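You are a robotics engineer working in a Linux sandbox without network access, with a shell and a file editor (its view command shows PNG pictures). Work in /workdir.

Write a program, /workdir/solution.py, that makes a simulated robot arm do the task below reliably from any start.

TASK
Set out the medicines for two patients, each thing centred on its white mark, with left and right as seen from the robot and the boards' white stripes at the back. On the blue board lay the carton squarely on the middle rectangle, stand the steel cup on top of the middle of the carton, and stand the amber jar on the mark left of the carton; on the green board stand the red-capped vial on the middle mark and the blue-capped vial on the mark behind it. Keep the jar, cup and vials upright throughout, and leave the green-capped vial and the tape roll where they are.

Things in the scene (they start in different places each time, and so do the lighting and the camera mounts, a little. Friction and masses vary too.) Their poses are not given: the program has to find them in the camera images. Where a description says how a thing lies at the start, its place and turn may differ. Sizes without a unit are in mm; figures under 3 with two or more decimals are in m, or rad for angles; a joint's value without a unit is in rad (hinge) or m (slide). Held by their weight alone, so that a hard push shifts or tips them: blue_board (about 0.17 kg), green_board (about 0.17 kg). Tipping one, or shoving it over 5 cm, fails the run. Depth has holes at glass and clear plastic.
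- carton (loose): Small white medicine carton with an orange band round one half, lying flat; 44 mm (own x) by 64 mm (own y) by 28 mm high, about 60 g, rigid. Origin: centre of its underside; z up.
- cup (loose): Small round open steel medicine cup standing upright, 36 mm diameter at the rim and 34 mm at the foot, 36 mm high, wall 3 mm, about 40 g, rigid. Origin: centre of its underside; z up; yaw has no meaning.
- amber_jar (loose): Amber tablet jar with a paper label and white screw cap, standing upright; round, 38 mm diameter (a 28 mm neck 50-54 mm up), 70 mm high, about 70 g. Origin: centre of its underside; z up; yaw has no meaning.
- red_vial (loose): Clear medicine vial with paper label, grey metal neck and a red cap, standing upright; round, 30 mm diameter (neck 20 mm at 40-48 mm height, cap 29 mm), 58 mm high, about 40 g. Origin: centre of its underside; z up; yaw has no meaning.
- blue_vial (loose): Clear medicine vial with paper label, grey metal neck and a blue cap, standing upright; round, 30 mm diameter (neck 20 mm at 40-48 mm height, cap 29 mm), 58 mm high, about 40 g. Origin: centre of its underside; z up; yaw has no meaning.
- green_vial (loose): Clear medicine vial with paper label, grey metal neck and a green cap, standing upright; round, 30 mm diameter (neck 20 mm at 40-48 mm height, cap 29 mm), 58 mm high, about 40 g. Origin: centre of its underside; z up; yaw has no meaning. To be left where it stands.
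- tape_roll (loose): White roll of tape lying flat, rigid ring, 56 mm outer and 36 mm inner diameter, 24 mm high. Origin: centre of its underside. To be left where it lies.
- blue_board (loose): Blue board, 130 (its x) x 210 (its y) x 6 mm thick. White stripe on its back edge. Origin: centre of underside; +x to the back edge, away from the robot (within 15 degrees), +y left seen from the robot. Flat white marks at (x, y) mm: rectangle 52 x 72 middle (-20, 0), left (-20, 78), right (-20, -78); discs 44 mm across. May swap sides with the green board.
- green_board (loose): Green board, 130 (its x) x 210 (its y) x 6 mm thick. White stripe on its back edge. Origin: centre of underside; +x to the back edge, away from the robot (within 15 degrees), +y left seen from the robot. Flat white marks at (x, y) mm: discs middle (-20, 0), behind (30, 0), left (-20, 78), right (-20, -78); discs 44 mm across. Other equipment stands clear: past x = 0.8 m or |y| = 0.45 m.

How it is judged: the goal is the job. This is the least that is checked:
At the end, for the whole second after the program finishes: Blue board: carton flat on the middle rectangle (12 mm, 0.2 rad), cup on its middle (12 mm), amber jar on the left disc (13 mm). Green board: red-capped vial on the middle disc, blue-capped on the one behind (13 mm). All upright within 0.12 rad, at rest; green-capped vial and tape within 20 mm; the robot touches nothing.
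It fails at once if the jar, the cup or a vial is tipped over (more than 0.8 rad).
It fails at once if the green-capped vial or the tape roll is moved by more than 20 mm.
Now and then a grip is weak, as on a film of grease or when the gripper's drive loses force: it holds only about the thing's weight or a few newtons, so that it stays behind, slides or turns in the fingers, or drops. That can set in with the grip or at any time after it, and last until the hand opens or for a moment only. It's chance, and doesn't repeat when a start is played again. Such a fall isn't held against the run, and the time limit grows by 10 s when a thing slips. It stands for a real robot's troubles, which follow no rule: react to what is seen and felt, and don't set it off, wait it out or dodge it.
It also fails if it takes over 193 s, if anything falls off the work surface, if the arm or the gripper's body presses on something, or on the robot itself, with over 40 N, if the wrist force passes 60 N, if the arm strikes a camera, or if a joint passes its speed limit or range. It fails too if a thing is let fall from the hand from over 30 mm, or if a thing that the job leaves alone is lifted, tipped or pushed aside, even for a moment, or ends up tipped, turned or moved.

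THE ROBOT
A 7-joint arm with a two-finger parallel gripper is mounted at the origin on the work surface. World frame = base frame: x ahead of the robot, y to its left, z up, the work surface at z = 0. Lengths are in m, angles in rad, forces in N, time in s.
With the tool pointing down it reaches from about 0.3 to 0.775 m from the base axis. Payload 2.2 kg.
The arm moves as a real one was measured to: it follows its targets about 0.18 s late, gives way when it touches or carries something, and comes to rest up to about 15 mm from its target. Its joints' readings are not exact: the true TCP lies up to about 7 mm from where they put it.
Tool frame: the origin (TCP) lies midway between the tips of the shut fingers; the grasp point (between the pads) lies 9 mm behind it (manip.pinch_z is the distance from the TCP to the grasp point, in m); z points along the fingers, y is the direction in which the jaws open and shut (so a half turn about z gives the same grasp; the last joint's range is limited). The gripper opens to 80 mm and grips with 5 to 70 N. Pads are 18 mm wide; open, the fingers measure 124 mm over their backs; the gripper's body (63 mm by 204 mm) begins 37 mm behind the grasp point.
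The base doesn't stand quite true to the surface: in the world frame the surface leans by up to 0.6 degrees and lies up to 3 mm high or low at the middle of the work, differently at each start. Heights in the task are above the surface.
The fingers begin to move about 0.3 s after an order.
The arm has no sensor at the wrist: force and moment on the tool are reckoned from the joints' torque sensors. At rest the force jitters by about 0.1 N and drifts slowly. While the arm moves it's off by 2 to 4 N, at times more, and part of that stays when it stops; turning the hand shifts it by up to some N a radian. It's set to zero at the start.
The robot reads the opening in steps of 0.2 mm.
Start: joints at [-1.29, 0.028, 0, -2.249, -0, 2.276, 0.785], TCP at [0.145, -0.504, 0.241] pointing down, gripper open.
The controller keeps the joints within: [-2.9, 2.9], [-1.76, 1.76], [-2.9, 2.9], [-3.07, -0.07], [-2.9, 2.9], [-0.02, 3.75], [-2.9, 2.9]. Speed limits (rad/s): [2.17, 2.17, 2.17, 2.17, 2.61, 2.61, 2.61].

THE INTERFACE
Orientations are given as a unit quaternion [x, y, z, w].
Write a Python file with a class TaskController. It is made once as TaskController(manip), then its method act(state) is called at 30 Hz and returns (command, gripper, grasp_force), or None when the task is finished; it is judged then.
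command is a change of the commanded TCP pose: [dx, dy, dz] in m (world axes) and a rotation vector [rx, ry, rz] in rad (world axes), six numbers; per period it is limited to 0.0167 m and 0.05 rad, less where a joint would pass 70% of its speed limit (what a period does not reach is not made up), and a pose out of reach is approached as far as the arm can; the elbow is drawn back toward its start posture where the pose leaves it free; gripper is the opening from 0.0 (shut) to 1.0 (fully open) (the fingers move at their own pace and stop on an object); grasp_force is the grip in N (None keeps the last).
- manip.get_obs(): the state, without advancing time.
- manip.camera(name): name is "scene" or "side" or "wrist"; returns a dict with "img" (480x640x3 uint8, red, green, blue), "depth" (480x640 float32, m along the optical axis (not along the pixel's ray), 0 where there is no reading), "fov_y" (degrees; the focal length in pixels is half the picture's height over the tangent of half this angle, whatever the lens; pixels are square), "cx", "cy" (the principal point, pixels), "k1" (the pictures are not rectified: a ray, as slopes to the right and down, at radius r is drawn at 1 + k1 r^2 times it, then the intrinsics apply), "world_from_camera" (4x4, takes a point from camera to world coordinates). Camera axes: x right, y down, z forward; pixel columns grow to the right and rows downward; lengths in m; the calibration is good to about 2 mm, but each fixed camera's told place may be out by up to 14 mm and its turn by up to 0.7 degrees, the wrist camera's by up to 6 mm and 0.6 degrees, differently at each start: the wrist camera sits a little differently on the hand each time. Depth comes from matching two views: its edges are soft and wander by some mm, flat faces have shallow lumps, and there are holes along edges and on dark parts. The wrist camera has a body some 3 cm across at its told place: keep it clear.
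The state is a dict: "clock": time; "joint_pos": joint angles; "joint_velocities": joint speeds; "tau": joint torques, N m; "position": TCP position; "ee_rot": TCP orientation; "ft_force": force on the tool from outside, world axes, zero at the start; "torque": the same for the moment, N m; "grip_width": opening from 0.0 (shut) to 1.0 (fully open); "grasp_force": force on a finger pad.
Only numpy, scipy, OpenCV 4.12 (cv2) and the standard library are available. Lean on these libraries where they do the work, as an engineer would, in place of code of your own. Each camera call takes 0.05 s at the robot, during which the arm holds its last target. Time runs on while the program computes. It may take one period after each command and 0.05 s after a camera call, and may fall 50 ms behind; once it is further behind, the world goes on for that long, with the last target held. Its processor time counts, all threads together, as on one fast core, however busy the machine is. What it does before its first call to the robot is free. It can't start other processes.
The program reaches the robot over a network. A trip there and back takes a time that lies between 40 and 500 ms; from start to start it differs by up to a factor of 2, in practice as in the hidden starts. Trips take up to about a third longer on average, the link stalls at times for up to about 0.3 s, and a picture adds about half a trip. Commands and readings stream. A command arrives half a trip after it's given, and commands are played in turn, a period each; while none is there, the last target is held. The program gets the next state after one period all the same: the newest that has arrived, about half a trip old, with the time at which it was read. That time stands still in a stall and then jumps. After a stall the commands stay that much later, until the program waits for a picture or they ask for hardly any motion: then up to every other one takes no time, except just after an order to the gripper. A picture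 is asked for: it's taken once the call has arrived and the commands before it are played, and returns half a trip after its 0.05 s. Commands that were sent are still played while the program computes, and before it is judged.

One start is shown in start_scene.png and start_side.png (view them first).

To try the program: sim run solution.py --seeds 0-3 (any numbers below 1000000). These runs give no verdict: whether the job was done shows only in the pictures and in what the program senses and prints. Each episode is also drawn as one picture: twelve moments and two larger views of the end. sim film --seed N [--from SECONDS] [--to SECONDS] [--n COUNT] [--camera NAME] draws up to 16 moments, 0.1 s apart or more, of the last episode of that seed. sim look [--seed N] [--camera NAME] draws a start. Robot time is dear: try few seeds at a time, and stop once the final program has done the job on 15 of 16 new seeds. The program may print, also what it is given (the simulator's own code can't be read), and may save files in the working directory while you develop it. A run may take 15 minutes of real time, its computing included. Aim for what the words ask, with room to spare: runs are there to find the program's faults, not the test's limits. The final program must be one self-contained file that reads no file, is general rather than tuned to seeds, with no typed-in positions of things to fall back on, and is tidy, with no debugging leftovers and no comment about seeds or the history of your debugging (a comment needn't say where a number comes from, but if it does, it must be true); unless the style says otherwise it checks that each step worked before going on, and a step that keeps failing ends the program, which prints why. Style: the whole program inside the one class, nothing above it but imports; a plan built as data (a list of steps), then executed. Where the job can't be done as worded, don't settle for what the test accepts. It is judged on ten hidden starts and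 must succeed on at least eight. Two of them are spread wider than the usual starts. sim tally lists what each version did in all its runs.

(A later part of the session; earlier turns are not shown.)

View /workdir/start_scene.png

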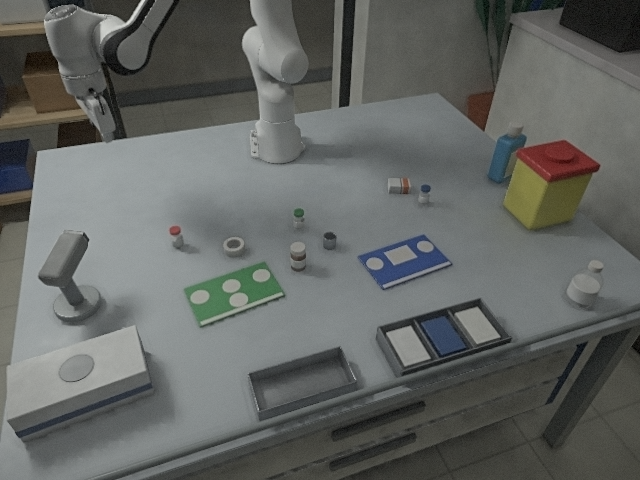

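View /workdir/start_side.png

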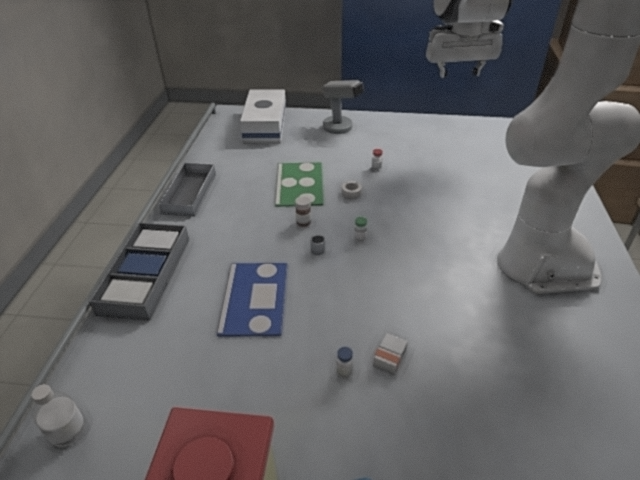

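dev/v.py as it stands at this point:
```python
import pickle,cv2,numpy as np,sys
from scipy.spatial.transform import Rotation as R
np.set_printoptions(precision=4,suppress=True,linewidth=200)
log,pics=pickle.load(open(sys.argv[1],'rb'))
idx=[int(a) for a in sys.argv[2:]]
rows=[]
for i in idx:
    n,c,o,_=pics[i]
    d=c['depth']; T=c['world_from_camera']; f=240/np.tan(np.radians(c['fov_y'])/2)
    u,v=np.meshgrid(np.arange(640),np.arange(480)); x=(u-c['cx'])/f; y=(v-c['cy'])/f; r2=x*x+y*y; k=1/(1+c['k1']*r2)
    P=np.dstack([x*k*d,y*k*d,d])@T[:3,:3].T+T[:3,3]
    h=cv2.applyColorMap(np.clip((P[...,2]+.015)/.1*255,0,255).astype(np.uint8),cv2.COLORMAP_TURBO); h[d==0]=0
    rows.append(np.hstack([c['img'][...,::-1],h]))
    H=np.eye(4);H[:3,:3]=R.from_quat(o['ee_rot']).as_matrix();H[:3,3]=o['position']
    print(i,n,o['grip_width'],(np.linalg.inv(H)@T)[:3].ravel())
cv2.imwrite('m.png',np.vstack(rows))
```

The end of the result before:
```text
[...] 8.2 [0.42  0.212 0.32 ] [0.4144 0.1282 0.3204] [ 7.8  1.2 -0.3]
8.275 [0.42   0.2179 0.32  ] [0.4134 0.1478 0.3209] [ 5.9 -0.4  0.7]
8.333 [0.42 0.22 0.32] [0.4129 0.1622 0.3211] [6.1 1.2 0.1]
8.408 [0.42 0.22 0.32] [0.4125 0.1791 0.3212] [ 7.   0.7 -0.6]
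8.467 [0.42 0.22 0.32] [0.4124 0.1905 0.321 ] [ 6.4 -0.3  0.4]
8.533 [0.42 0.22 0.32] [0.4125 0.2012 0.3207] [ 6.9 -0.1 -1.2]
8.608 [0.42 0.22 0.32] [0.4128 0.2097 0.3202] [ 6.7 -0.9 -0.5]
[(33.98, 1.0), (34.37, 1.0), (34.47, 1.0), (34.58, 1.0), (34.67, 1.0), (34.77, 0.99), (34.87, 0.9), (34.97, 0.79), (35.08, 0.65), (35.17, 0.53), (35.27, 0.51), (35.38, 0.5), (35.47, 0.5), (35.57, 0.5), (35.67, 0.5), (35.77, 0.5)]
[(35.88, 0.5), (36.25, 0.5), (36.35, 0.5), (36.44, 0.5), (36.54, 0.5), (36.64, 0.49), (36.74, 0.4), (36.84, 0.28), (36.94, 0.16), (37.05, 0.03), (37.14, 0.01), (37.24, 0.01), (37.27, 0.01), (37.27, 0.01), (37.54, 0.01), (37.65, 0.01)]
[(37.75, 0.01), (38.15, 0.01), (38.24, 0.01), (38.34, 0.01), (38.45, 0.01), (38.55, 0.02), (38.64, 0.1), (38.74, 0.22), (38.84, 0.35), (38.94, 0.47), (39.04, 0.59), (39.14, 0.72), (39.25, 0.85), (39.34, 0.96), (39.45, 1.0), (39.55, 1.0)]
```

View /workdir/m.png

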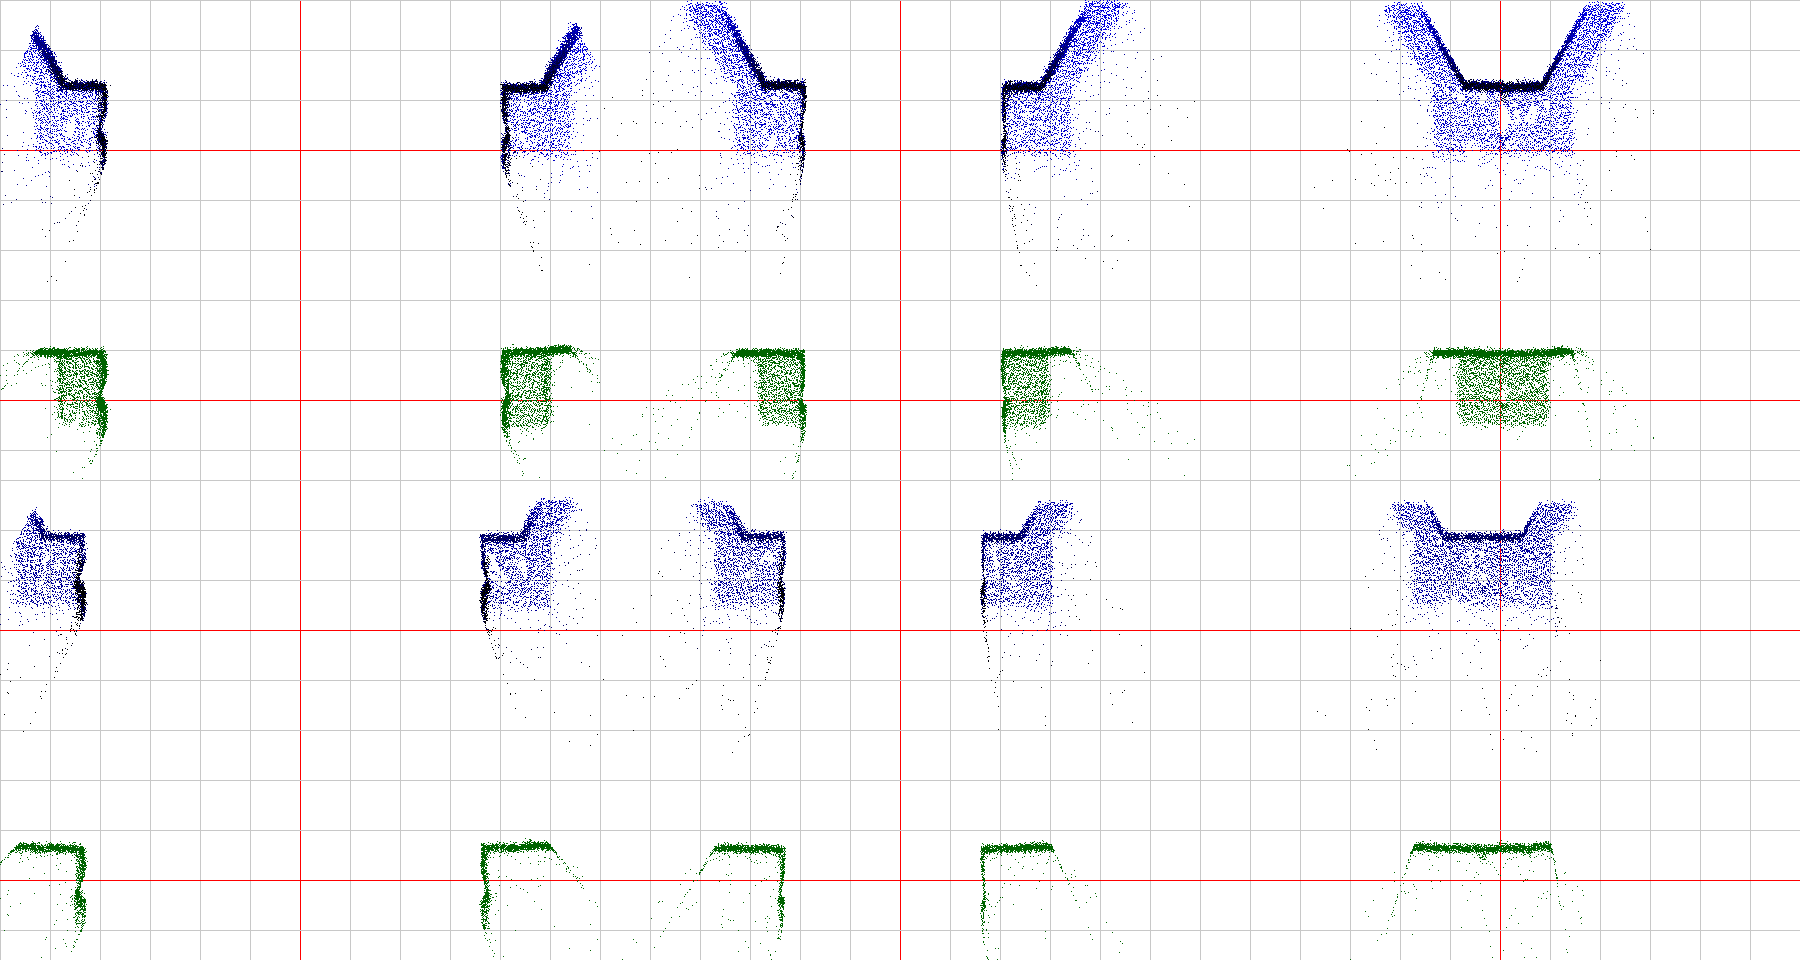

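```bash
cd /workdir; cat > dev/kin.py <<'E'
import numpy as np
from scipy.spatial.transform import Rotation as R
DH=[(0,.333,0),(0,0,-1),(0,.316,1),(.0825,0,1),(-.0825,.384,-1),(0,0,1),(.088,0,1)]
def fk(q,L=.107+.1034):
    T=np.eye(4);Z=[];O=[]
    for (a,d,al),t in zip(DH,q):
        al*=np.pi/2;c,s,ca,sa=np.cos(t),np.sin(t),np.cos(al),np.sin(al)
        T=T@np.array([[c,-s,0,a],[s*ca,c*ca,-sa,-d*sa],[s*sa,c*sa,ca,d*ca],[0,0,0,1]]);Z.append(T[:3,2]);O.append(T[:3,3])
    p=T[:3,3]+T[:3,2]*L;Rm=T[:3,:3]@R.from_euler('z',-np.pi/4).as_matrix()
    Z=np.array(Z);return p,Rm,np.vstack([np.cross(Z,p-np.array(O)).T,Z.T])
E
cat > dev/id.py <<'E'
import sys;sys.path.insert(0,'dev')
from kin import *
import pickle,cv2
np.set_printoptions(precision=4,suppress=True,linewidth=200)
log,pics=pickle.load(open('data/probe_1039.pkl','rb'))
for i in (0,300,700):
    s=log[i][0];p,Rm,J=fk(s['joint_pos'],.107);print(Rm.T@(s['position']-p),(R.from_matrix(Rm).inv()*R.from_quat(s['ee_rot'])).as_rotvec())
L=(Rm.T@(s['position']-p))[2]+.107
for n,c,o,k in pics[3:]:
    s,p,r,g=log[k-1];q=o['joint_pos'];_,_,J=fk(q,L)
    e=np.r_[p-o['position'],(R.from_quat(r)*R.from_quat(o['ee_rot']).inv()).as_rotvec()]
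    print(q, 'b',np.linalg.pinv(J)@e*1e3,'dq',np.sign(np.round(q-log[k-45][0]['joint_pos'],3)))
# time plot
q=log[0][0]['joint_pos'].copy();q0=q.copy();QC=[]
for s,p,r,g in log:
    for _ in range(2):
        pp,Rm,J=fk(q,L);e=np.r_[p-pp,(R.from_quat(r)*R.from_matrix(Rm).inv()).as_rotvec()];Ji=np.linalg.pinv(J)
        q=q+Ji@e+(np.eye(7)-Ji@J)@(s['joint_pos']-q)*.0+(np.eye(7)-Ji@J)@(q0-q)*.05
    QC.append(q)
QC=np.array(QC);Q=np.array([l[0]['joint_pos'] for l in log])
im=np.full((1400,1800,3),255,np.uint8)
for j in range(7):
    y0=100+200*j;cv2.line(im,(0,y0),(1800,y0),(150,150,150))
    for best in [13]:
        e=QC[:-best,j]-Q[best:,j]
    for arr,sc,col in((e,2000,(0,0,255)),(np.diff(QC[:,j])*30,150,(255,0,0))):
        cv2.polylines(im,[np.c_[np.arange(len(arr))*1.2,y0-np.clip(arr*sc,-99,99)].astype(np.int32)],False,col)
cv2.imwrite('m.png',im)
E
python3 dev/id.py
```

View /workdir/m.png

```text
[-0.     -0.      0.1122] [ 0. -0.  0.]
[-0.     -0.      0.1122] [ 0. -0.  0.]
[ 0.     -0.      0.1122] [0. 0. 0.]
[-0.6559 -0.2386  0.1707 -2.3331  0.037   2.1105  0.299 ] b [  0.8979  17.4542  -6.1521  21.7518   4.6495 -17.6251 -28.814 ] dq [ 1.  1. -1.  1.  1. -1. -1.]
[-0.2215 -0.3734  0.2052 -2.4484  0.0991  2.0765  0.6986] b [ -1.8219 -21.9282   3.9119 -23.9232  -7.2617   6.5099  11.7408] dq [ 1. -1. -1. -1.  1. -1.  1.]
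[ 0.2202 -0.2399  0.2461 -2.3254  0.0782  2.0863  1.1993] b [ -2.3516  14.5163   6.2879  14.3918 -13.6153   5.4816  18.0848] dq [ 1.  1. -1.  1. -1.  1.  1.]
[ 0.3508  0.0845  0.1277 -2.467  -0.0004  2.5361  1.2576] b [  3.4721 -14.9423  -0.8361 -16.3002 -14.8567  16.2353  21.2365] dq [ 1.  1. -1. -1. -1.  1.  1.]
[ 0.2586  0.2882  0.0077 -2.1639 -0.0037  2.4601  1.0831] b [ -3.9812  11.7247   4.0322  19.7804  -1.4924 -16.0361 -27.9645] dq [-1.  1. -1.  1. -1. -1. -1.]
[-0.1683  0.2863 -0.0934 -2.1663  0.0205  2.4588  0.5292] b [-13.2238  14.7071   7.8904  22.0526  19.5393 -14.8054 -37.8852] dq [-1.  0.  1.  1.  1.  0. -1.]
[-0.2587  0.025  -0.0758 -2.5454  0.0101  2.555   0.4722] b [ -4.337  -25.3188  -3.9154 -30.6254 -10.2628  20.6034 -29.4812] dq [-1. -1.  1. -1. -1.  1. -1.]
[-0.0911 -0.0347  0.0904 -2.6256  0.0101  2.5729  0.7653] b [  1.0117 -31.9326   1.3414 -33.9615   1.7392  20.323   11.5212] dq [ 1. -1.  1. -1.  0.  1.  1.]
[-0.0018 -0.0347  0.0071 -2.6264  0.0061  2.5765 -0.6835] b [ -1.9772 -31.6177  -3.0351 -33.1813  -5.889   16.6587 -31.1199] dq [ 1.  0. -1.  0.  0.  1. -1.]
[-0.0554 -0.0347  0.0554 -2.6279  0.0062  2.5765  2.2667] b [  0.2429 -31.7358   0.74   -31.6809   1.1525  16.72    13.392 ] dq [0. 0. 0. 0. 0. 0. 1.]
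[ 0.0127 -0.0347 -0.0078 -2.6279  0.0061  2.5765  0.8156] b [ -2.0376 -31.6294  -2.8553 -31.6492  -7.6845  16.6439 -28.8259] dq [ 1.  0. -1.  0.  0.  0. -1.]
[ 0.0127 -0.0347 -0.0078 -2.6279  0.0061  2.5765  0.8153] b [ -2.0359 -31.6323  -2.8392 -31.6553  -7.6954  16.6445 -28.5368] dq [0. 0. 0. 0. 0. 0. 0.]
[ 0.0127 -0.0347 -0.0078 -2.6279  0.0061  2.5766  0.8151] b [ -2.0386 -31.6309  -2.8352 -31.6513  -7.6934  16.6338 -28.3898] dq [0. 0. 0. 0. 0. 0. 0.]
[ 0.0127 -0.0347 -0.0078 -2.6279  0.0061  2.5765  0.8151] b [ -2.0413 -31.6328  -2.8339 -31.6606  -7.6913  16.6451 -28.3032] dq [0. 0. 0. 0. 0. 0. 0.]
```

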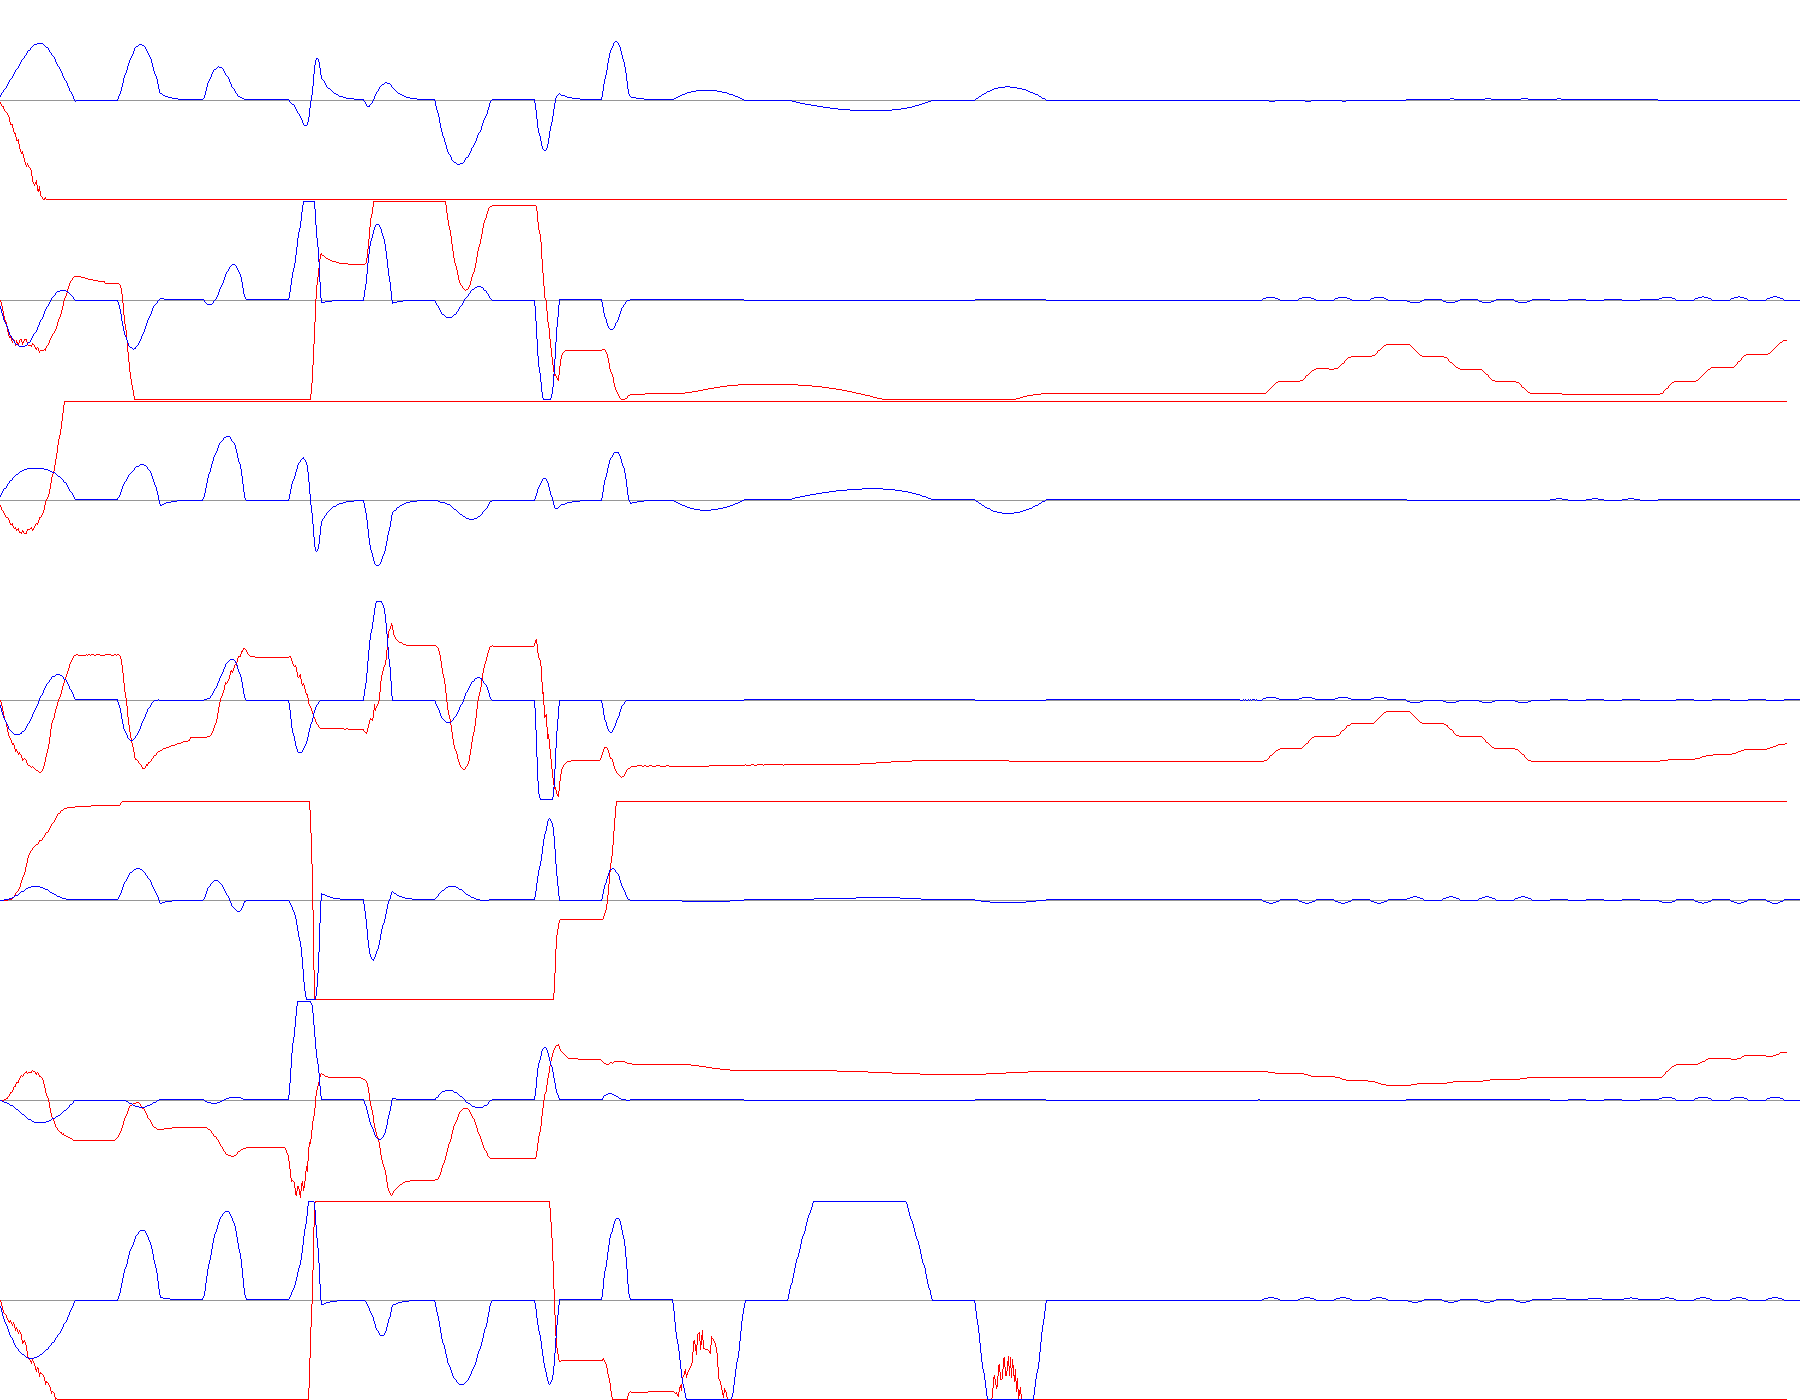

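```bash
cd /workdir; cat > dev/id2.py <<'E'
import sys;sys.path.insert(0,'dev')
from kin import *
import pickle,cv2
from scipy.optimize import least_squares
np.set_printoptions(precision=3,suppress=True,linewidth=200)
log,pics=pickle.load(open('data/probe_1039.pkl','rb'))
L=.2192
Kq=np.array([40,30,50,25,35,25,10.])
for kx in (400,750):
  for n,c,o,k in pics[3:14]:
    s,p,r,g=log[k-1];q=o['joint_pos'];_,_,J=fk(q,L);_,_,Jf=fk(q,.107)
    e=np.r_[p-o['position'],(R.from_quat(r)*R.from_quat(o['ee_rot']).inv()).as_rotvec()]
    b=np.linalg.pinv(J)@e
    print(kx,(np.diag(Kq)+Jf.T@np.diag([kx]*3+[15]*3)@Jf)@b,(np.diag(Kq)+J.T@np.diag([kx]*3+[15]*3)@J)@b,np.sign(np.round(q-log[k-45][0]['joint_pos'],3)))
E
python3 dev/id2.py
cat > dev/probe2.py <<'E'
import numpy as np, pickle
from scipy.spatial.transform import Rotation as R
exec(open('/workdir/dev/probe.py').read().replace('class TaskController','class B'))
class TaskController(B):
    def run(s):
        s.p=np.array(s.st['position']); s.r=R.from_quat(s.st['ee_rot']); s.id='b'
        rg=np.random.default_rng(0)
        yield from s.move((.45,-.2,.2),0)
        for i in range(30):
            if i%3==0: p=np.array([rg.uniform(.33,.68),rg.uniform(-.3,.3),rg.uniform(.2,.25)]);y=np.arctan2(p[1],p[0])+rg.uniform(-1,1);v=.25
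            elif i%3==1: p=p+[rg.uniform(-.01,.01),rg.uniform(-.01,.01),0];p[2]=.1;v=.08
            else: p=p+[rg.uniform(-.05,.05),rg.uniform(-.05,.05),.03];y+=rg.uniform(-.2,.2);v=.06
            yield from s.move(p,y,v); yield from s.wait(.9)
        yield from s.move((.62,.0,.2),0); yield from s.wait(1)
        s.snap('wrist')
        for p in ((.66,.17,.3),(.66,-.17,.3),(.63,-.17,.13),(.63,.15,.13)):
            yield from s.move(p,0); yield from s.wait(1); s.snap('wrist')
        s.g=0; yield from s.move((.42,.1,.12),0); yield from s.wait(1); s.snap('wrist')
        for z in (.03,.015,.008,.002,-.004,-.01,-.016):
            yield from s.move((.42,.1,z),0,.08); yield from s.wait(.8); s.snap('wrist'); print(z,s.st['position'],s.st['ft_force'])
        yield from s.move((.42,.1,.1),0)
E
sed -i "s#^exec.*##" dev/probe2.py; (sed 's/class TaskController/class B/' dev/probe.py; cat dev/probe2.py) > dev/p2.py; sim run dev/p2.py --seeds 4
```

```text
400 [-0.05   0.838 -0.429  0.882  0.061 -0.412 -0.62 ] [ 0.134  0.623 -0.236  0.904  0.034 -0.322 -0.62 ] [ 1.  1. -1.  1.  1. -1. -1.]
400 [-0.144 -0.769  0.194 -1.435 -0.357 -0.119  0.241] [-0.377 -0.468 -0.    -1.708 -0.448 -0.384  0.241] [ 1. -1. -1. -1.  1. -1.  1.]
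400 [ 0.018  0.456  0.473  0.978 -0.527  0.45   0.282] [-0.199  0.24   0.237  1.271 -0.535  0.734  0.282] [ 1.  1. -1.  1. -1.  1.  1.]
400 [ 0.302 -1.05   0.117 -0.34  -0.538  0.565  0.306] [ 0.078 -1.016 -0.109 -0.17  -0.528  0.557  0.306] [ 1.  1. -1. -1. -1.  1.  1.]
400 [ 0.275  0.393  0.618  0.957 -0.387 -0.341 -0.714] [ 0.281  0.263  0.625  0.988 -0.386 -0.222 -0.714] [-1.  1. -1.  1. -1. -1. -1.]
400 [-0.919  0.619  0.058  0.992  0.606 -0.302 -0.642] [-0.577  0.46   0.376  1.067  0.569 -0.147 -0.642] [-1.  0.  1.  1.  1.  0. -1.]
400 [-0.366 -1.133 -0.393 -1.432 -0.742  0.482 -0.741] [-0.442 -0.89  -0.473 -1.445 -0.839  0.283 -0.741] [-1. -1.  1. -1. -1.  1. -1.]
400 [-0.002 -1.527  0.023 -1.491  0.177  0.511  0.277] [-0.044 -1.276 -0.018 -1.481  0.188  0.293  0.277] [ 1. -1.  1. -1.  0.  1.  1.]
400 [ 0.031 -1.453 -0.039 -1.548 -0.611  0.367 -0.777] [-0.03  -1.175 -0.095 -1.611 -0.668  0.116 -0.777] [ 1.  0. -1.  0.  0.  1. -1.]
400 [-0.153 -1.591 -0.126 -1.315  0.2    0.438  0.336] [-0.177 -1.352 -0.15  -1.314  0.203  0.228  0.336] [0. 0. 0. 0. 0. 0. 1.]
400 [ 0.041 -1.584 -0.017 -1.316 -0.671  0.434 -0.745] [-0.029 -1.342 -0.082 -1.319 -0.725  0.224 -0.745] [ 1.  0. -1.  0.  0.  0. -1.]
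750 [-0.416  0.927 -0.799  1.338  0.027 -0.217 -0.62 ] [-0.07   0.523 -0.438  1.379 -0.023 -0.049 -0.62 ] [ 1.  1. -1.  1.  1. -1. -1.]
750 [-0.099 -0.791  0.239 -2.206 -0.362 -0.421  0.241] [-0.535 -0.226 -0.126 -2.718 -0.531 -0.917  0.241] [ 1. -1. -1. -1.  1. -1.  1.]
750 [ 0.204  0.567  0.671  1.461 -0.501  0.655  0.282] [-0.202  0.161  0.229  2.011 -0.518  1.187  0.282] [ 1.  1. -1.  1. -1.  1.  1.]
750 [ 0.526 -1.369  0.347 -0.473 -0.544  0.512  0.306] [ 0.106 -1.305 -0.076 -0.156 -0.525  0.496  0.306] [ 1.  1. -1. -1. -1.  1.  1.]
750 [ 0.275  0.325  0.618  1.467 -0.387 -0.184 -0.714] [ 0.287  0.081  0.631  1.524 -0.386  0.039 -0.714] [-1.  1. -1.  1. -1. -1. -1.]
750 [-1.491  0.689 -0.508  1.473  0.607 -0.142 -0.642] [-0.85   0.392  0.088  1.614  0.536  0.148 -0.642] [-1.  0.  1.  1.  1.  0. -1.]
750 [-0.925 -1.262 -0.954 -2.216 -0.724  0.252 -0.741] [-1.067 -0.807 -1.104 -2.242 -0.906 -0.121 -0.741] [-1. -1.  1. -1. -1.  1. -1.]
750 [ 0.102 -1.785  0.126 -2.29   0.173  0.275  0.277] [ 0.024 -1.314  0.048 -2.272  0.194 -0.133  0.277] [ 1. -1.  1. -1.  0.  1.  1.]
750 [-0.281 -1.695 -0.348 -2.376 -0.598  0.126 -0.777] [-0.394 -1.173 -0.454 -2.494 -0.705 -0.346 -0.777] [ 1.  0. -1.  0.  0.  1. -1.]
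750 [-0.118 -1.931 -0.093 -1.991  0.199  0.235  0.336] [-0.163 -1.482 -0.136 -1.99   0.204 -0.158  0.336] [0. 0. 0. 0. 0. 0. 1.]
750 [-0.252 -1.921 -0.307 -1.995 -0.659  0.232 -0.745] [-0.382 -1.468 -0.43  -1.999 -0.762 -0.163 -0.745] [ 1.  0. -1.  0.  0.  0. -1.]
seed 4: ran (115.89 s, 0.12 s of it while the program computed)
  peaks (forces smoothed over 0.04 s; joint_speed as a share of its limit): {'wrist_N': 19.06, 'joint_speed': 0.51}
  printed:
    0.03 [0.41494688 0.09830492 0.03300198] [ 5.94203756 -0.06482423 -0.02163867]
    0.015 [0.41499522 0.09846332 0.01804182] [7.20749778 1.07039129 0.48091016]
    0.008 [0.41486751 0.09849232 0.01154273] [ 6.52321879  1.48927619 -0.49858271]
    0.002 [0.41486015 0.09855363 0.00567259] [ 6.47261207 -0.45641906 -0.1729324 ]
    -0.004 [0.41485243 0.09856031 0.00535584] [ 4.2878993  -0.83452297  5.20133293]
    -0.01 [0.41485408 0.09857069 0.00528574] [ 1.40594349 -1.60459167 10.64539972]
    -0.016 [0.41486014 0.09857057 0.00522839] [-1.39711614 -2.14797541 16.25447006]
seed 4 drawn, picture: /workdir/pics/film_3_4.png
1 run
```

```bash
cd /workdir; cat > dev/id3.py <<'E'
import sys;sys.path.insert(0,'dev')
from kin import *
import pickle,cv2
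from scipy.optimize import least_squares
np.set_printoptions(precision=3,suppress=True,linewidth=200)
log,pics=pickle.load(open('data/probe_b.pkl','rb'))
log=log[:pics[0][3]]
L=.2192
Kq=np.array([40,30,50,25,35,25,10.])
t=np.array([l[0]['clock'] for l in log]);Q=np.array([l[0]['joint_pos'] for l in log]);V=np.array([l[0]['joint_velocities'] for l in log])
P=np.array([l[1] for l in log]);RR=R.from_quat([l[2] for l in log]);X=np.array([l[0]['position'] for l in log]);XR=R.from_quat([l[0]['ee_rot'] for l in log])
print(np.percentile(np.diff(t),[1,10,50,90,99,100]), t[-1],len(t)/30)
M=[]
for q in Q:
    J=fk(q,L)[2];Jf=fk(q,.107)[2];M.append(J@np.linalg.inv(np.diag(Kq)+Jf.T@np.diag([400]*3+[15]*3)@Jf))
M=np.array(M)
from scipy.ndimage import gaussian_filter1d as gf
# direction state with memory
for w in (.001,.003):
 S=np.zeros_like(Q);s=np.zeros(7)
 for i in range(1,len(Q)):
    s=np.clip(s+(Q[i]-Q[i-1])/w,-1,1);S[i]=s
 for d in (8,10,11,12,13,14,15):
    i=np.arange(100,len(Q)); e=np.c_[P[i-d]-X[i],(RR[i-d]*XR[i].inv()).as_rotvec()]
    mv=np.linalg.norm(gf(np.gradient(X,axis=0),3,axis=0),axis=1)[i]*30
    k=(mv>.01)&(mv<.1); W=np.array([1,1,1,.2,.2,.2])[None,:,None]
    A=(np.concatenate([M[i]*S[i,None,:],M[i]],2)*W)[k].reshape(-1,14);y=(e*W[...,0])[k].ravel()
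    x=np.linalg.solve(A.T@A+1e-5*np.eye(14),A.T@y);print(w,d,x[:7],x[7:],(A@x-y).reshape(-1,6).std(0)*1e3,y.reshape(-1,6).std(0)*1e3)
E
python3 dev/id3.py; python3 dev/v.py data/probe_b.pkl 1 2 4
```

View /workdir/m.png

```text
[0.025 0.025 0.033 0.042 0.042 0.233] 88.1583 88.26666666666667
0.001 8 [1.143 2.18  0.672 1.173 0.516 0.284 0.724] [-0.307  0.257  0.208 -1.035  0.263  0.246 -0.207] [4.89  4.211 8.229 1.56  1.065 6.322] [ 7.301  4.722 10.868  1.968  1.557  8.279]
0.001 10 [0.847 1.783 0.389 1.086 0.523 0.266 0.644] [-0.266  0.068  0.088 -0.786  0.267  0.211 -0.202] [3.782 2.979 6.246 1.41  0.999 4.654] [6.288 3.349 8.45  1.968 1.556 6.638]
0.001 11 [0.687 1.575 0.244 1.04  0.529 0.257 0.601] [-0.238 -0.027  0.023 -0.663  0.27   0.194 -0.199] [3.314 2.501 5.37  1.344 0.973 3.934] [5.83  2.804 7.305 1.969 1.556 5.91 ]
0.001 12 [0.517 1.361 0.094 0.992 0.535 0.248 0.555] [-0.205 -0.122 -0.046 -0.544  0.273  0.178 -0.197] [2.915 2.16  4.615 1.287 0.955 3.339] [5.4   2.411 6.232 1.969 1.556 5.268]
0.001 13 [ 0.337  1.141 -0.061  0.94   0.544  0.239  0.508] [-0.167 -0.216 -0.121 -0.429  0.277  0.162 -0.196] [2.605 2.007 4.047 1.243 0.945 2.942] [5.001 2.238 5.281 1.97  1.555 4.746]
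0.001 14 [ 0.146  0.916 -0.223  0.884  0.553  0.23   0.457] [-0.125 -0.307 -0.202 -0.32   0.281  0.147 -0.195] [2.411 2.077 3.751 1.215 0.945 2.834] [4.638 2.335 4.538 1.97  1.555 4.394]
0.001 15 [-0.059  0.684 -0.391  0.823  0.564  0.221  0.404] [-0.078 -0.396 -0.289 -0.216  0.286  0.132 -0.194] [2.365 2.35  3.797 1.208 0.956 3.061] [4.327 2.681 4.133 1.971 1.554 4.269]
0.003 8 [1.079 2.075 0.598 1.132 0.494 0.255 0.709] [-0.34   0.284  0.24  -1.068  0.246  0.26  -0.202] [5.038 4.247 8.598 1.582 1.11  6.416] [ 7.301  4.722 10.868  1.968  1.557  8.279]
0.003 10 [0.81  1.708 0.341 1.057 0.506 0.24  0.633] [-0.296  0.085  0.119 -0.816  0.254  0.223 -0.198] [3.911 2.999 6.528 1.449 1.055 4.732] [6.288 3.349 8.45  1.968 1.556 6.638]
0.003 11 [0.66  1.514 0.203 1.017 0.513 0.233 0.592] [-0.266 -0.015  0.052 -0.692  0.259  0.205 -0.196] [3.432 2.517 5.602 1.388 1.034 4.002] [5.83  2.804 7.305 1.969 1.556 5.91 ]
0.003 12 [0.499 1.314 0.059 0.975 0.522 0.225 0.549] [-0.23  -0.114 -0.022 -0.571  0.265  0.188 -0.194] [3.02  2.176 4.792 1.333 1.018 3.395] [5.4   2.411 6.232 1.969 1.556 5.268]
0.003 13 [ 0.325  1.106 -0.094  0.929  0.533  0.218  0.503] [-0.189 -0.211 -0.101 -0.454  0.272  0.171 -0.193] [2.692 2.027 4.163 1.289 1.009 2.982] [5.001 2.238 5.281 1.97  1.555 4.746]
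0.003 14 [ 0.137  0.892 -0.255  0.879  0.545  0.21   0.454] [-0.142 -0.305 -0.189 -0.343  0.279  0.155 -0.193] [2.476 2.1   3.805 1.26  1.009 2.856] [4.638 2.335 4.538 1.97  1.555 4.394]
0.003 15 [-0.065  0.671 -0.426  0.825  0.558  0.203  0.402] [-0.089 -0.397 -0.283 -0.237  0.287  0.139 -0.193] [2.405 2.375 3.8   1.251 1.018 3.067] [4.327 2.681 4.133 1.971 1.554 4.269]
1 wrist 1.0002484472049689 [-0.0014 -0.9403 -0.3403  0.0733  1.     -0.0008 -0.0019  0.0024  0.0015 -0.3403  0.9403 -0.0919]
2 wrist 1.0002484472049689 [-0.0015 -0.9403 -0.3404  0.0732  1.     -0.0016 -0.0002  0.0023 -0.0004 -0.3404  0.9403 -0.0919]
4 wrist 1.0002484472049689 [-0.0016 -0.9403 -0.3403  0.0733  1.     -0.001  -0.002   0.0024  0.0015 -0.3403  0.9403 -0.0919]
```

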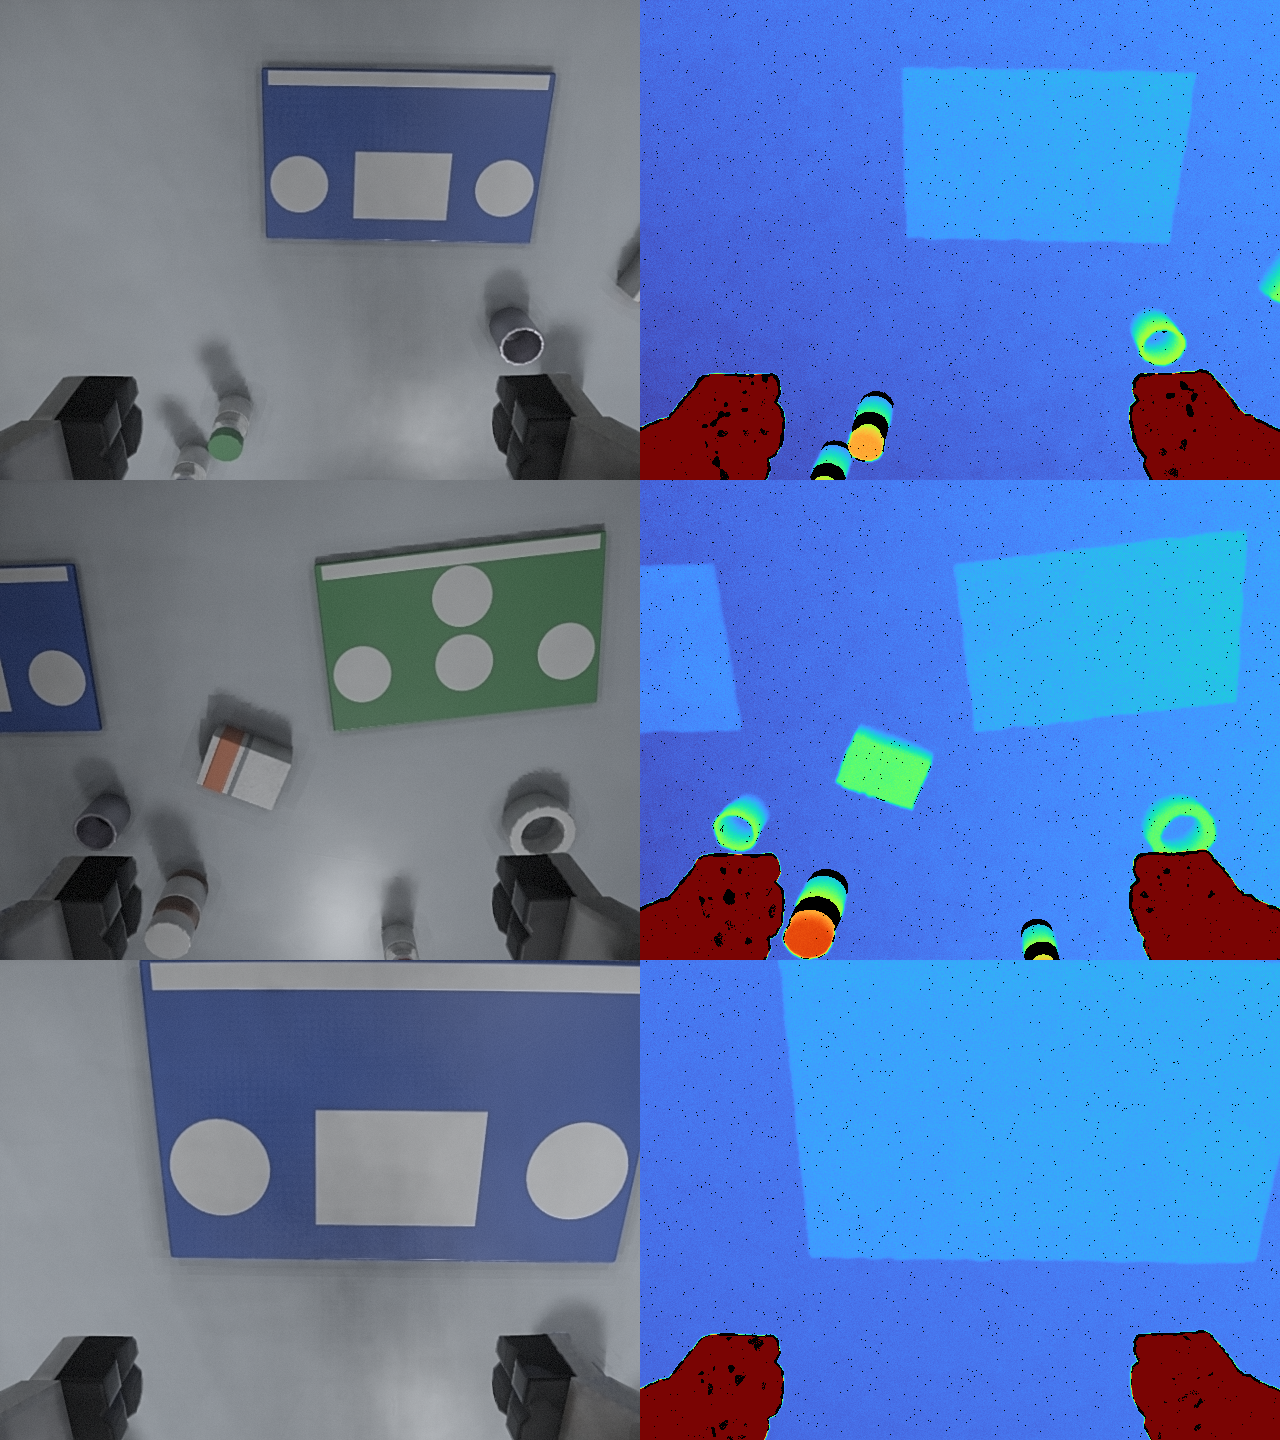

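```bash
cd /workdir; cat > dev/id4.py <<'E'
exec(open('dev/id3.py').read().split('# direction')[0])
still=np.r_[False,np.linalg.norm(np.diff(P,axis=0),axis=1)<1e-9]
ends=[i for i in range(30,len(P)-1) if still[i-20:i+1].all() and not still[i+1]]
Ks=[]
for i in ends:
    q=Q[i];J=fk(q,L)[2];Jf=fk(q,.107)[2];e=np.r_[P[i]-X[i],(RR[i]*XR[i].inv()).as_rotvec()]
    print(P[i],(e*1e3).round(1),((np.diag(Kq)+Jf.T@np.diag([400]*3+[15]*3)@Jf)@np.linalg.pinv(J)@e).round(2),((Q[i]-Q[i-25])*1e3).round(0),round(log[i][0]['tau'][1]),'late',((X[i]-X[i-5])*1e3).round(1))
for w in (.0005,.002,.005):
    S=np.zeros_like(Q);s=np.zeros(7)
    for i in range(1,len(Q)):
        s=np.clip(s+(Q[i]-Q[i-1])/w,-1,1);S[i]=s
    i=np.array(ends);e=np.c_[P[i]-X[i],(RR[i]*XR[i].inv()).as_rotvec()];W=np.array([1,1,1,.2,.2,.2])[None,:,None]
    A=(np.concatenate([M[i]*S[i,None,:],M[i]],2)*W).reshape(-1,14);y=(e*W[...,0]).ravel()
    x=np.linalg.solve(A.T@A+1e-5*np.eye(14),A.T@y);print(w,x[:7],x[7:],(A@x-y).reshape(-1,6).std(0)*1e3,y.reshape(-1,6).std(0)*1e3)
E
python3 dev/id4.py
```

```text
[0.025 0.025 0.033 0.042 0.042 0.233] 88.1583 88.26666666666667
[ 0.553 -0.138  0.202] [ 4.5 -2.4 -0.5 -9.4 10.5 -9.5] [ 0.09  0.67 -0.39  1.16 -0.67 -0.29  0.37] [ 60.  28. -49.  39.  -0. -13. 142.] -32 late [ 0.  -0.2 -0.1]
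[ 0.559 -0.13   0.1  ] [  5.   -1.9  -2.2 -10.1  -9.5 -10.7] [ 0.18  0.51 -0.55  0.73 -0.27  0.61  0.35] [ 18.  29. -17.   0.   0.  30.   1.] -35 late [-0.  -0.1 -0. ]
[ 0.57  -0.107  0.13 ] [  0.7  -0.    4.7  -0.6   4.6 -14.5] [-0.01 -1.25 -0.26  1.01  0.16 -0.28  0.37] [ 21. -23.  -2.  10.   0. -32.  11.] -37 late [-0.1 -0.3 -0. ]
[0.657 0.19  0.2  ] [ 3.6  1.8 -0.6 10.5 13.  23.4] [-0.14  0.87  0.59  0.97  0.3  -0.43 -0.67] [  73.   37.  -46.   75.   -1.  -34. -157.] -39 late [ 0.7 -1.  -0.3]
[0.648 0.194 0.1  ] [-2.7 -0.1 -2.9 17.1 -2.6 19.5] [-0.52  0.67  0.72 -1.35  0.29  0.46 -0.58] [ 24.  21. -26.  -3.  18.  26.  -9.] -42 late [ 0.  -0.  -0.1]
[0.616 0.23  0.13 ] [ -8.9  -1.2   2.9   9.5   4.7 -14.1] [-0.14 -1.28  0.33 -1.58  0.7  -0.01  0.28] [ 22. -27.  -9. -27.   8.   0.  -0.] -43 late [-0.1 -0.3 -0.2]
[ 0.435 -0.046  0.201] [-8.5 -0.8  3.5 -7.9 -7.3 -9.7] [-0.52 -1.68 -0.17 -1.36 -0.7  -0.06  0.38] [-92. -69.  32. -61. -16.  -0. 143.] -22 late [-0.1  0.4 -0. ]
[ 0.438 -0.043  0.1  ] [ -0.7   0.3  -2.1  10.4 -12.2  -7.2] [-0.52  0.34 -0.03 -0.68  1.08  0.59 -0.06] [-23.  45.  24.   0.   5.  44.   0.] -25 late [ 0.  0. -0.]
[ 0.45  -0.055  0.13 ] [-0.  -2.3  5.8  6.3  2.2 23.4] [-0.44 -1.44 -0.17  0.92  0.17 -0.32 -0.75] [ -25.  -33.   12.   22.    0.  -50. -119.] -28 late [-0.   0.2 -0. ]
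[0.673 0.111 0.233] [ 4.6 -1.  -0.5 -6.2  7.  29.2] [ 0.06  0.84  0.12  1.04 -0.6  -0.42 -0.7 ] [  39.  126.   -0.  229.  -12. -111. -172.] -42 late [ 0.5 -0.6  0.1]
[0.671 0.104 0.1  ] [-2.2  0.2 -3.2 16.9 -6.  19.2] [-0.59  0.76  0.67 -1.32  0.31  0.51 -0.58] [  8.  18. -10.  -0.   7.  19.  -5.] -43 late [ 0.  0. -0.]
[0.693 0.107 0.13 ] [  2.    2.3   0.4   9.    8.4 -19.1] [-0.1   0.18  0.19  0.84  0.71 -0.39  0.41] [  6.  -0.  -8.  52.   9. -50.  17.] -46 late [-0. -0. -0.]
[0.5   0.234 0.247] [ -9.3  -1.1   1.9  12.3   4.4 -17.5] [ 0.05 -1.36  0.17 -1.46  0.95 -0.17  0.35] [ 23. -63.   7. -57.   0.  -9.  69.] -33 late [-0. -0. -0.]
[0.501 0.23  0.1  ] [ -2.8   0.7  -2.8   9.2  -7.7 -12.3] [ 0.09  0.57  0.2  -1.19  0.46  0.56  0.27] [ 2. 22. -3. -0.  0. 22.  0.] -33 late [ 0. -0.  0.]
[0.511 0.214 0.13 ] [ -3.3  -1.2   4.2  10.5   9.6 -21.4] [-0.86 -1.21 -0.34 -0.08  1.11 -0.34  0.34] [ -0. -20.  -6.  -0.   2. -19.   3.] -34 late [-0. -0. -0.]
[ 0.642 -0.164  0.231] [  4.4  -2.1   0.    3.9   5.3 -13.5] [-0.65  0.64 -0.48  1.15  0.33 -0.3   0.29] [-62.  30.  47.  57.   0. -26.  41.] -41 late [ 0.3  0.3 -0.2]
[ 0.648 -0.158  0.1  ] [  1.2  -2.1  -2.6  -8.4 -10.2  -7.9] [-0.31  0.61 -0.66 -0.31 -0.08  0.61  0.21] [-12.   8.  14.  -0. -11.   9.   7.] -42 late [ 0.  0. -0.]
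[ 0.622 -0.12   0.13 ] [ -6.1   1.2   2.8 -14.1 -10.4  -6.1] [ 0.64 -1.43 -0.24 -1.33 -0.45  0.63  0.26] [  5. -21.   0. -26.  -4.   4.  33.] -43 late [-0.  -0.1 -0. ]
[ 0.448 -0.21   0.223] [-9.7  0.1  2.2  6.1 -2.  23.6] [-0.78 -1.27 -0.82 -1.45  0.14 -0.32 -0.75] [ -10.  -46.  -10.  -39.    0.   -7. -144.] -28 late [0. 0. 0.]
[ 0.442 -0.219  0.1  ] [-4.1 -4.1 -3.1 -0.  -9.3 22.4] [-1.39  0.66 -0.76 -1.08  0.01  0.46 -0.73] [-0. 13. -1.  0. -0. 13. -1.] -28 late [0. 0. 0.]
[ 0.433 -0.249  0.13 ] [ -0.4  -1.3   5.1  12.6  -0.2 -20.8] [-1.04 -1.26 -0.72  0.94  1.09 -0.42  0.3 ] [ -7. -14.  -3.   1.  -0. -15.  21.] -30 late [-0.1 -0.2 -0. ]
[ 0.533 -0.121  0.234] [  1.4  -0.1   2.8   3.8   5.3 -15.1] [-0.24 -0.44 -0.27  0.95  0.29 -0.32  0.35] [ 34.  -0.   7.  50.  -0. -52. 189.] -31 late [-0. -0.  0.]
[ 0.542 -0.123  0.1  ] [  0.7  -0.4  -2.7  -5.7 -10.2 -12.5] [ 0.02  0.58 -0.39 -0.44  0.02  0.59  0.34] [ 3. 10. -3. -0.  0. 10. -0.] -35 late [-0. -0.  0.]
[ 0.503 -0.111  0.13 ] [-7.5  1.2  3.9 -2.4 -6.6 28.9] [ 0.2  -1.44  0.51 -1.4  -0.45  0.15 -0.71] [  0. -27.   1. -27.   0.  -0. -25.] -33 late [-0.  0.  0.]
[0.484 0.273 0.225] [ 3.8  0.9 -0.1 -6.2  7.3 29.7] [ 0.2   0.62  0.27  0.96 -0.53 -0.36 -0.72] [ 65.  22. -42.  35.  -2. -17. -23.] -28 late [ 0.1 -0.  -0.1]
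[0.487 0.283 0.1  ] [  2.1   0.5  -2.5   1.3 -11.2  17.6] [ 0.27  0.56  0.15 -0.09 -0.58  0.54 -0.37] [ 21.  16. -21.  -0.  -0.  17.  -0.] -33 late [ 0.1 -0.1 -0. ]
[0.531 0.279 0.13 ] [ 4.5  0.4 -1.7  4.8 12.3 21.8] [-0.87  0.82  0.1   0.91  0.23 -0.36 -0.68] [ -4.  11.  -4.  30.  -0. -20. -29.] -36 late [ 0.2 -0.3 -0. ]
[0.504 0.018 0.239] [ -9.3  -0.3   2.5   4.8  -0.3 -13.9] [-0.33 -1.48 -0.33 -1.44  0.2  -0.3   0.34] [-55. -38.   6. -15.  -0. -24.  19.] -28 late [-0.   0.2 -0. ]
[0.509 0.022 0.1  ] [ -1.2   1.4  -2.7  14.   -9.9 -20. ] [-0.56  0.53  0.07 -0.88  1.2   0.54  0.3 ] [-11.  17.  12.  -0.   0.  17.   2.] -30 late [-0.   0.1 -0. ]
[ 0.552 -0.017  0.13 ] [ 4.3 -1.9 -1.6  9.9  9.1 23.7] [-0.79  0.78  0.14  0.97  0.31 -0.36 -0.76] [-13.   9.   6.  22.  -0. -15. -19.] -32 late [0. 0. 0.]
0.0005 [0.458 0.985 0.039 0.952 0.433 0.295 0.473] [-0.415 -0.335 -0.005 -0.155  0.223  0.038 -0.141] [1.715 0.881 0.636 1.176 0.8   1.496] [4.797 1.425 2.827 1.716 1.618 3.744]
0.002 [0.454 0.958 0.036 0.937 0.427 0.277 0.47 ] [-0.416 -0.333 -0.004 -0.12   0.223  0.035 -0.141] [1.863 0.928 0.644 1.18  0.832 1.503] [4.797 1.425 2.827 1.716 1.618 3.744]
0.005 [0.448 0.942 0.017 0.916 0.427 0.257 0.47 ] [-0.411 -0.333 -0.012 -0.14   0.224  0.034 -0.141] [1.929 0.994 0.658 1.179 0.878 1.505] [4.797 1.425 2.827 1.716 1.618 3.744]
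```

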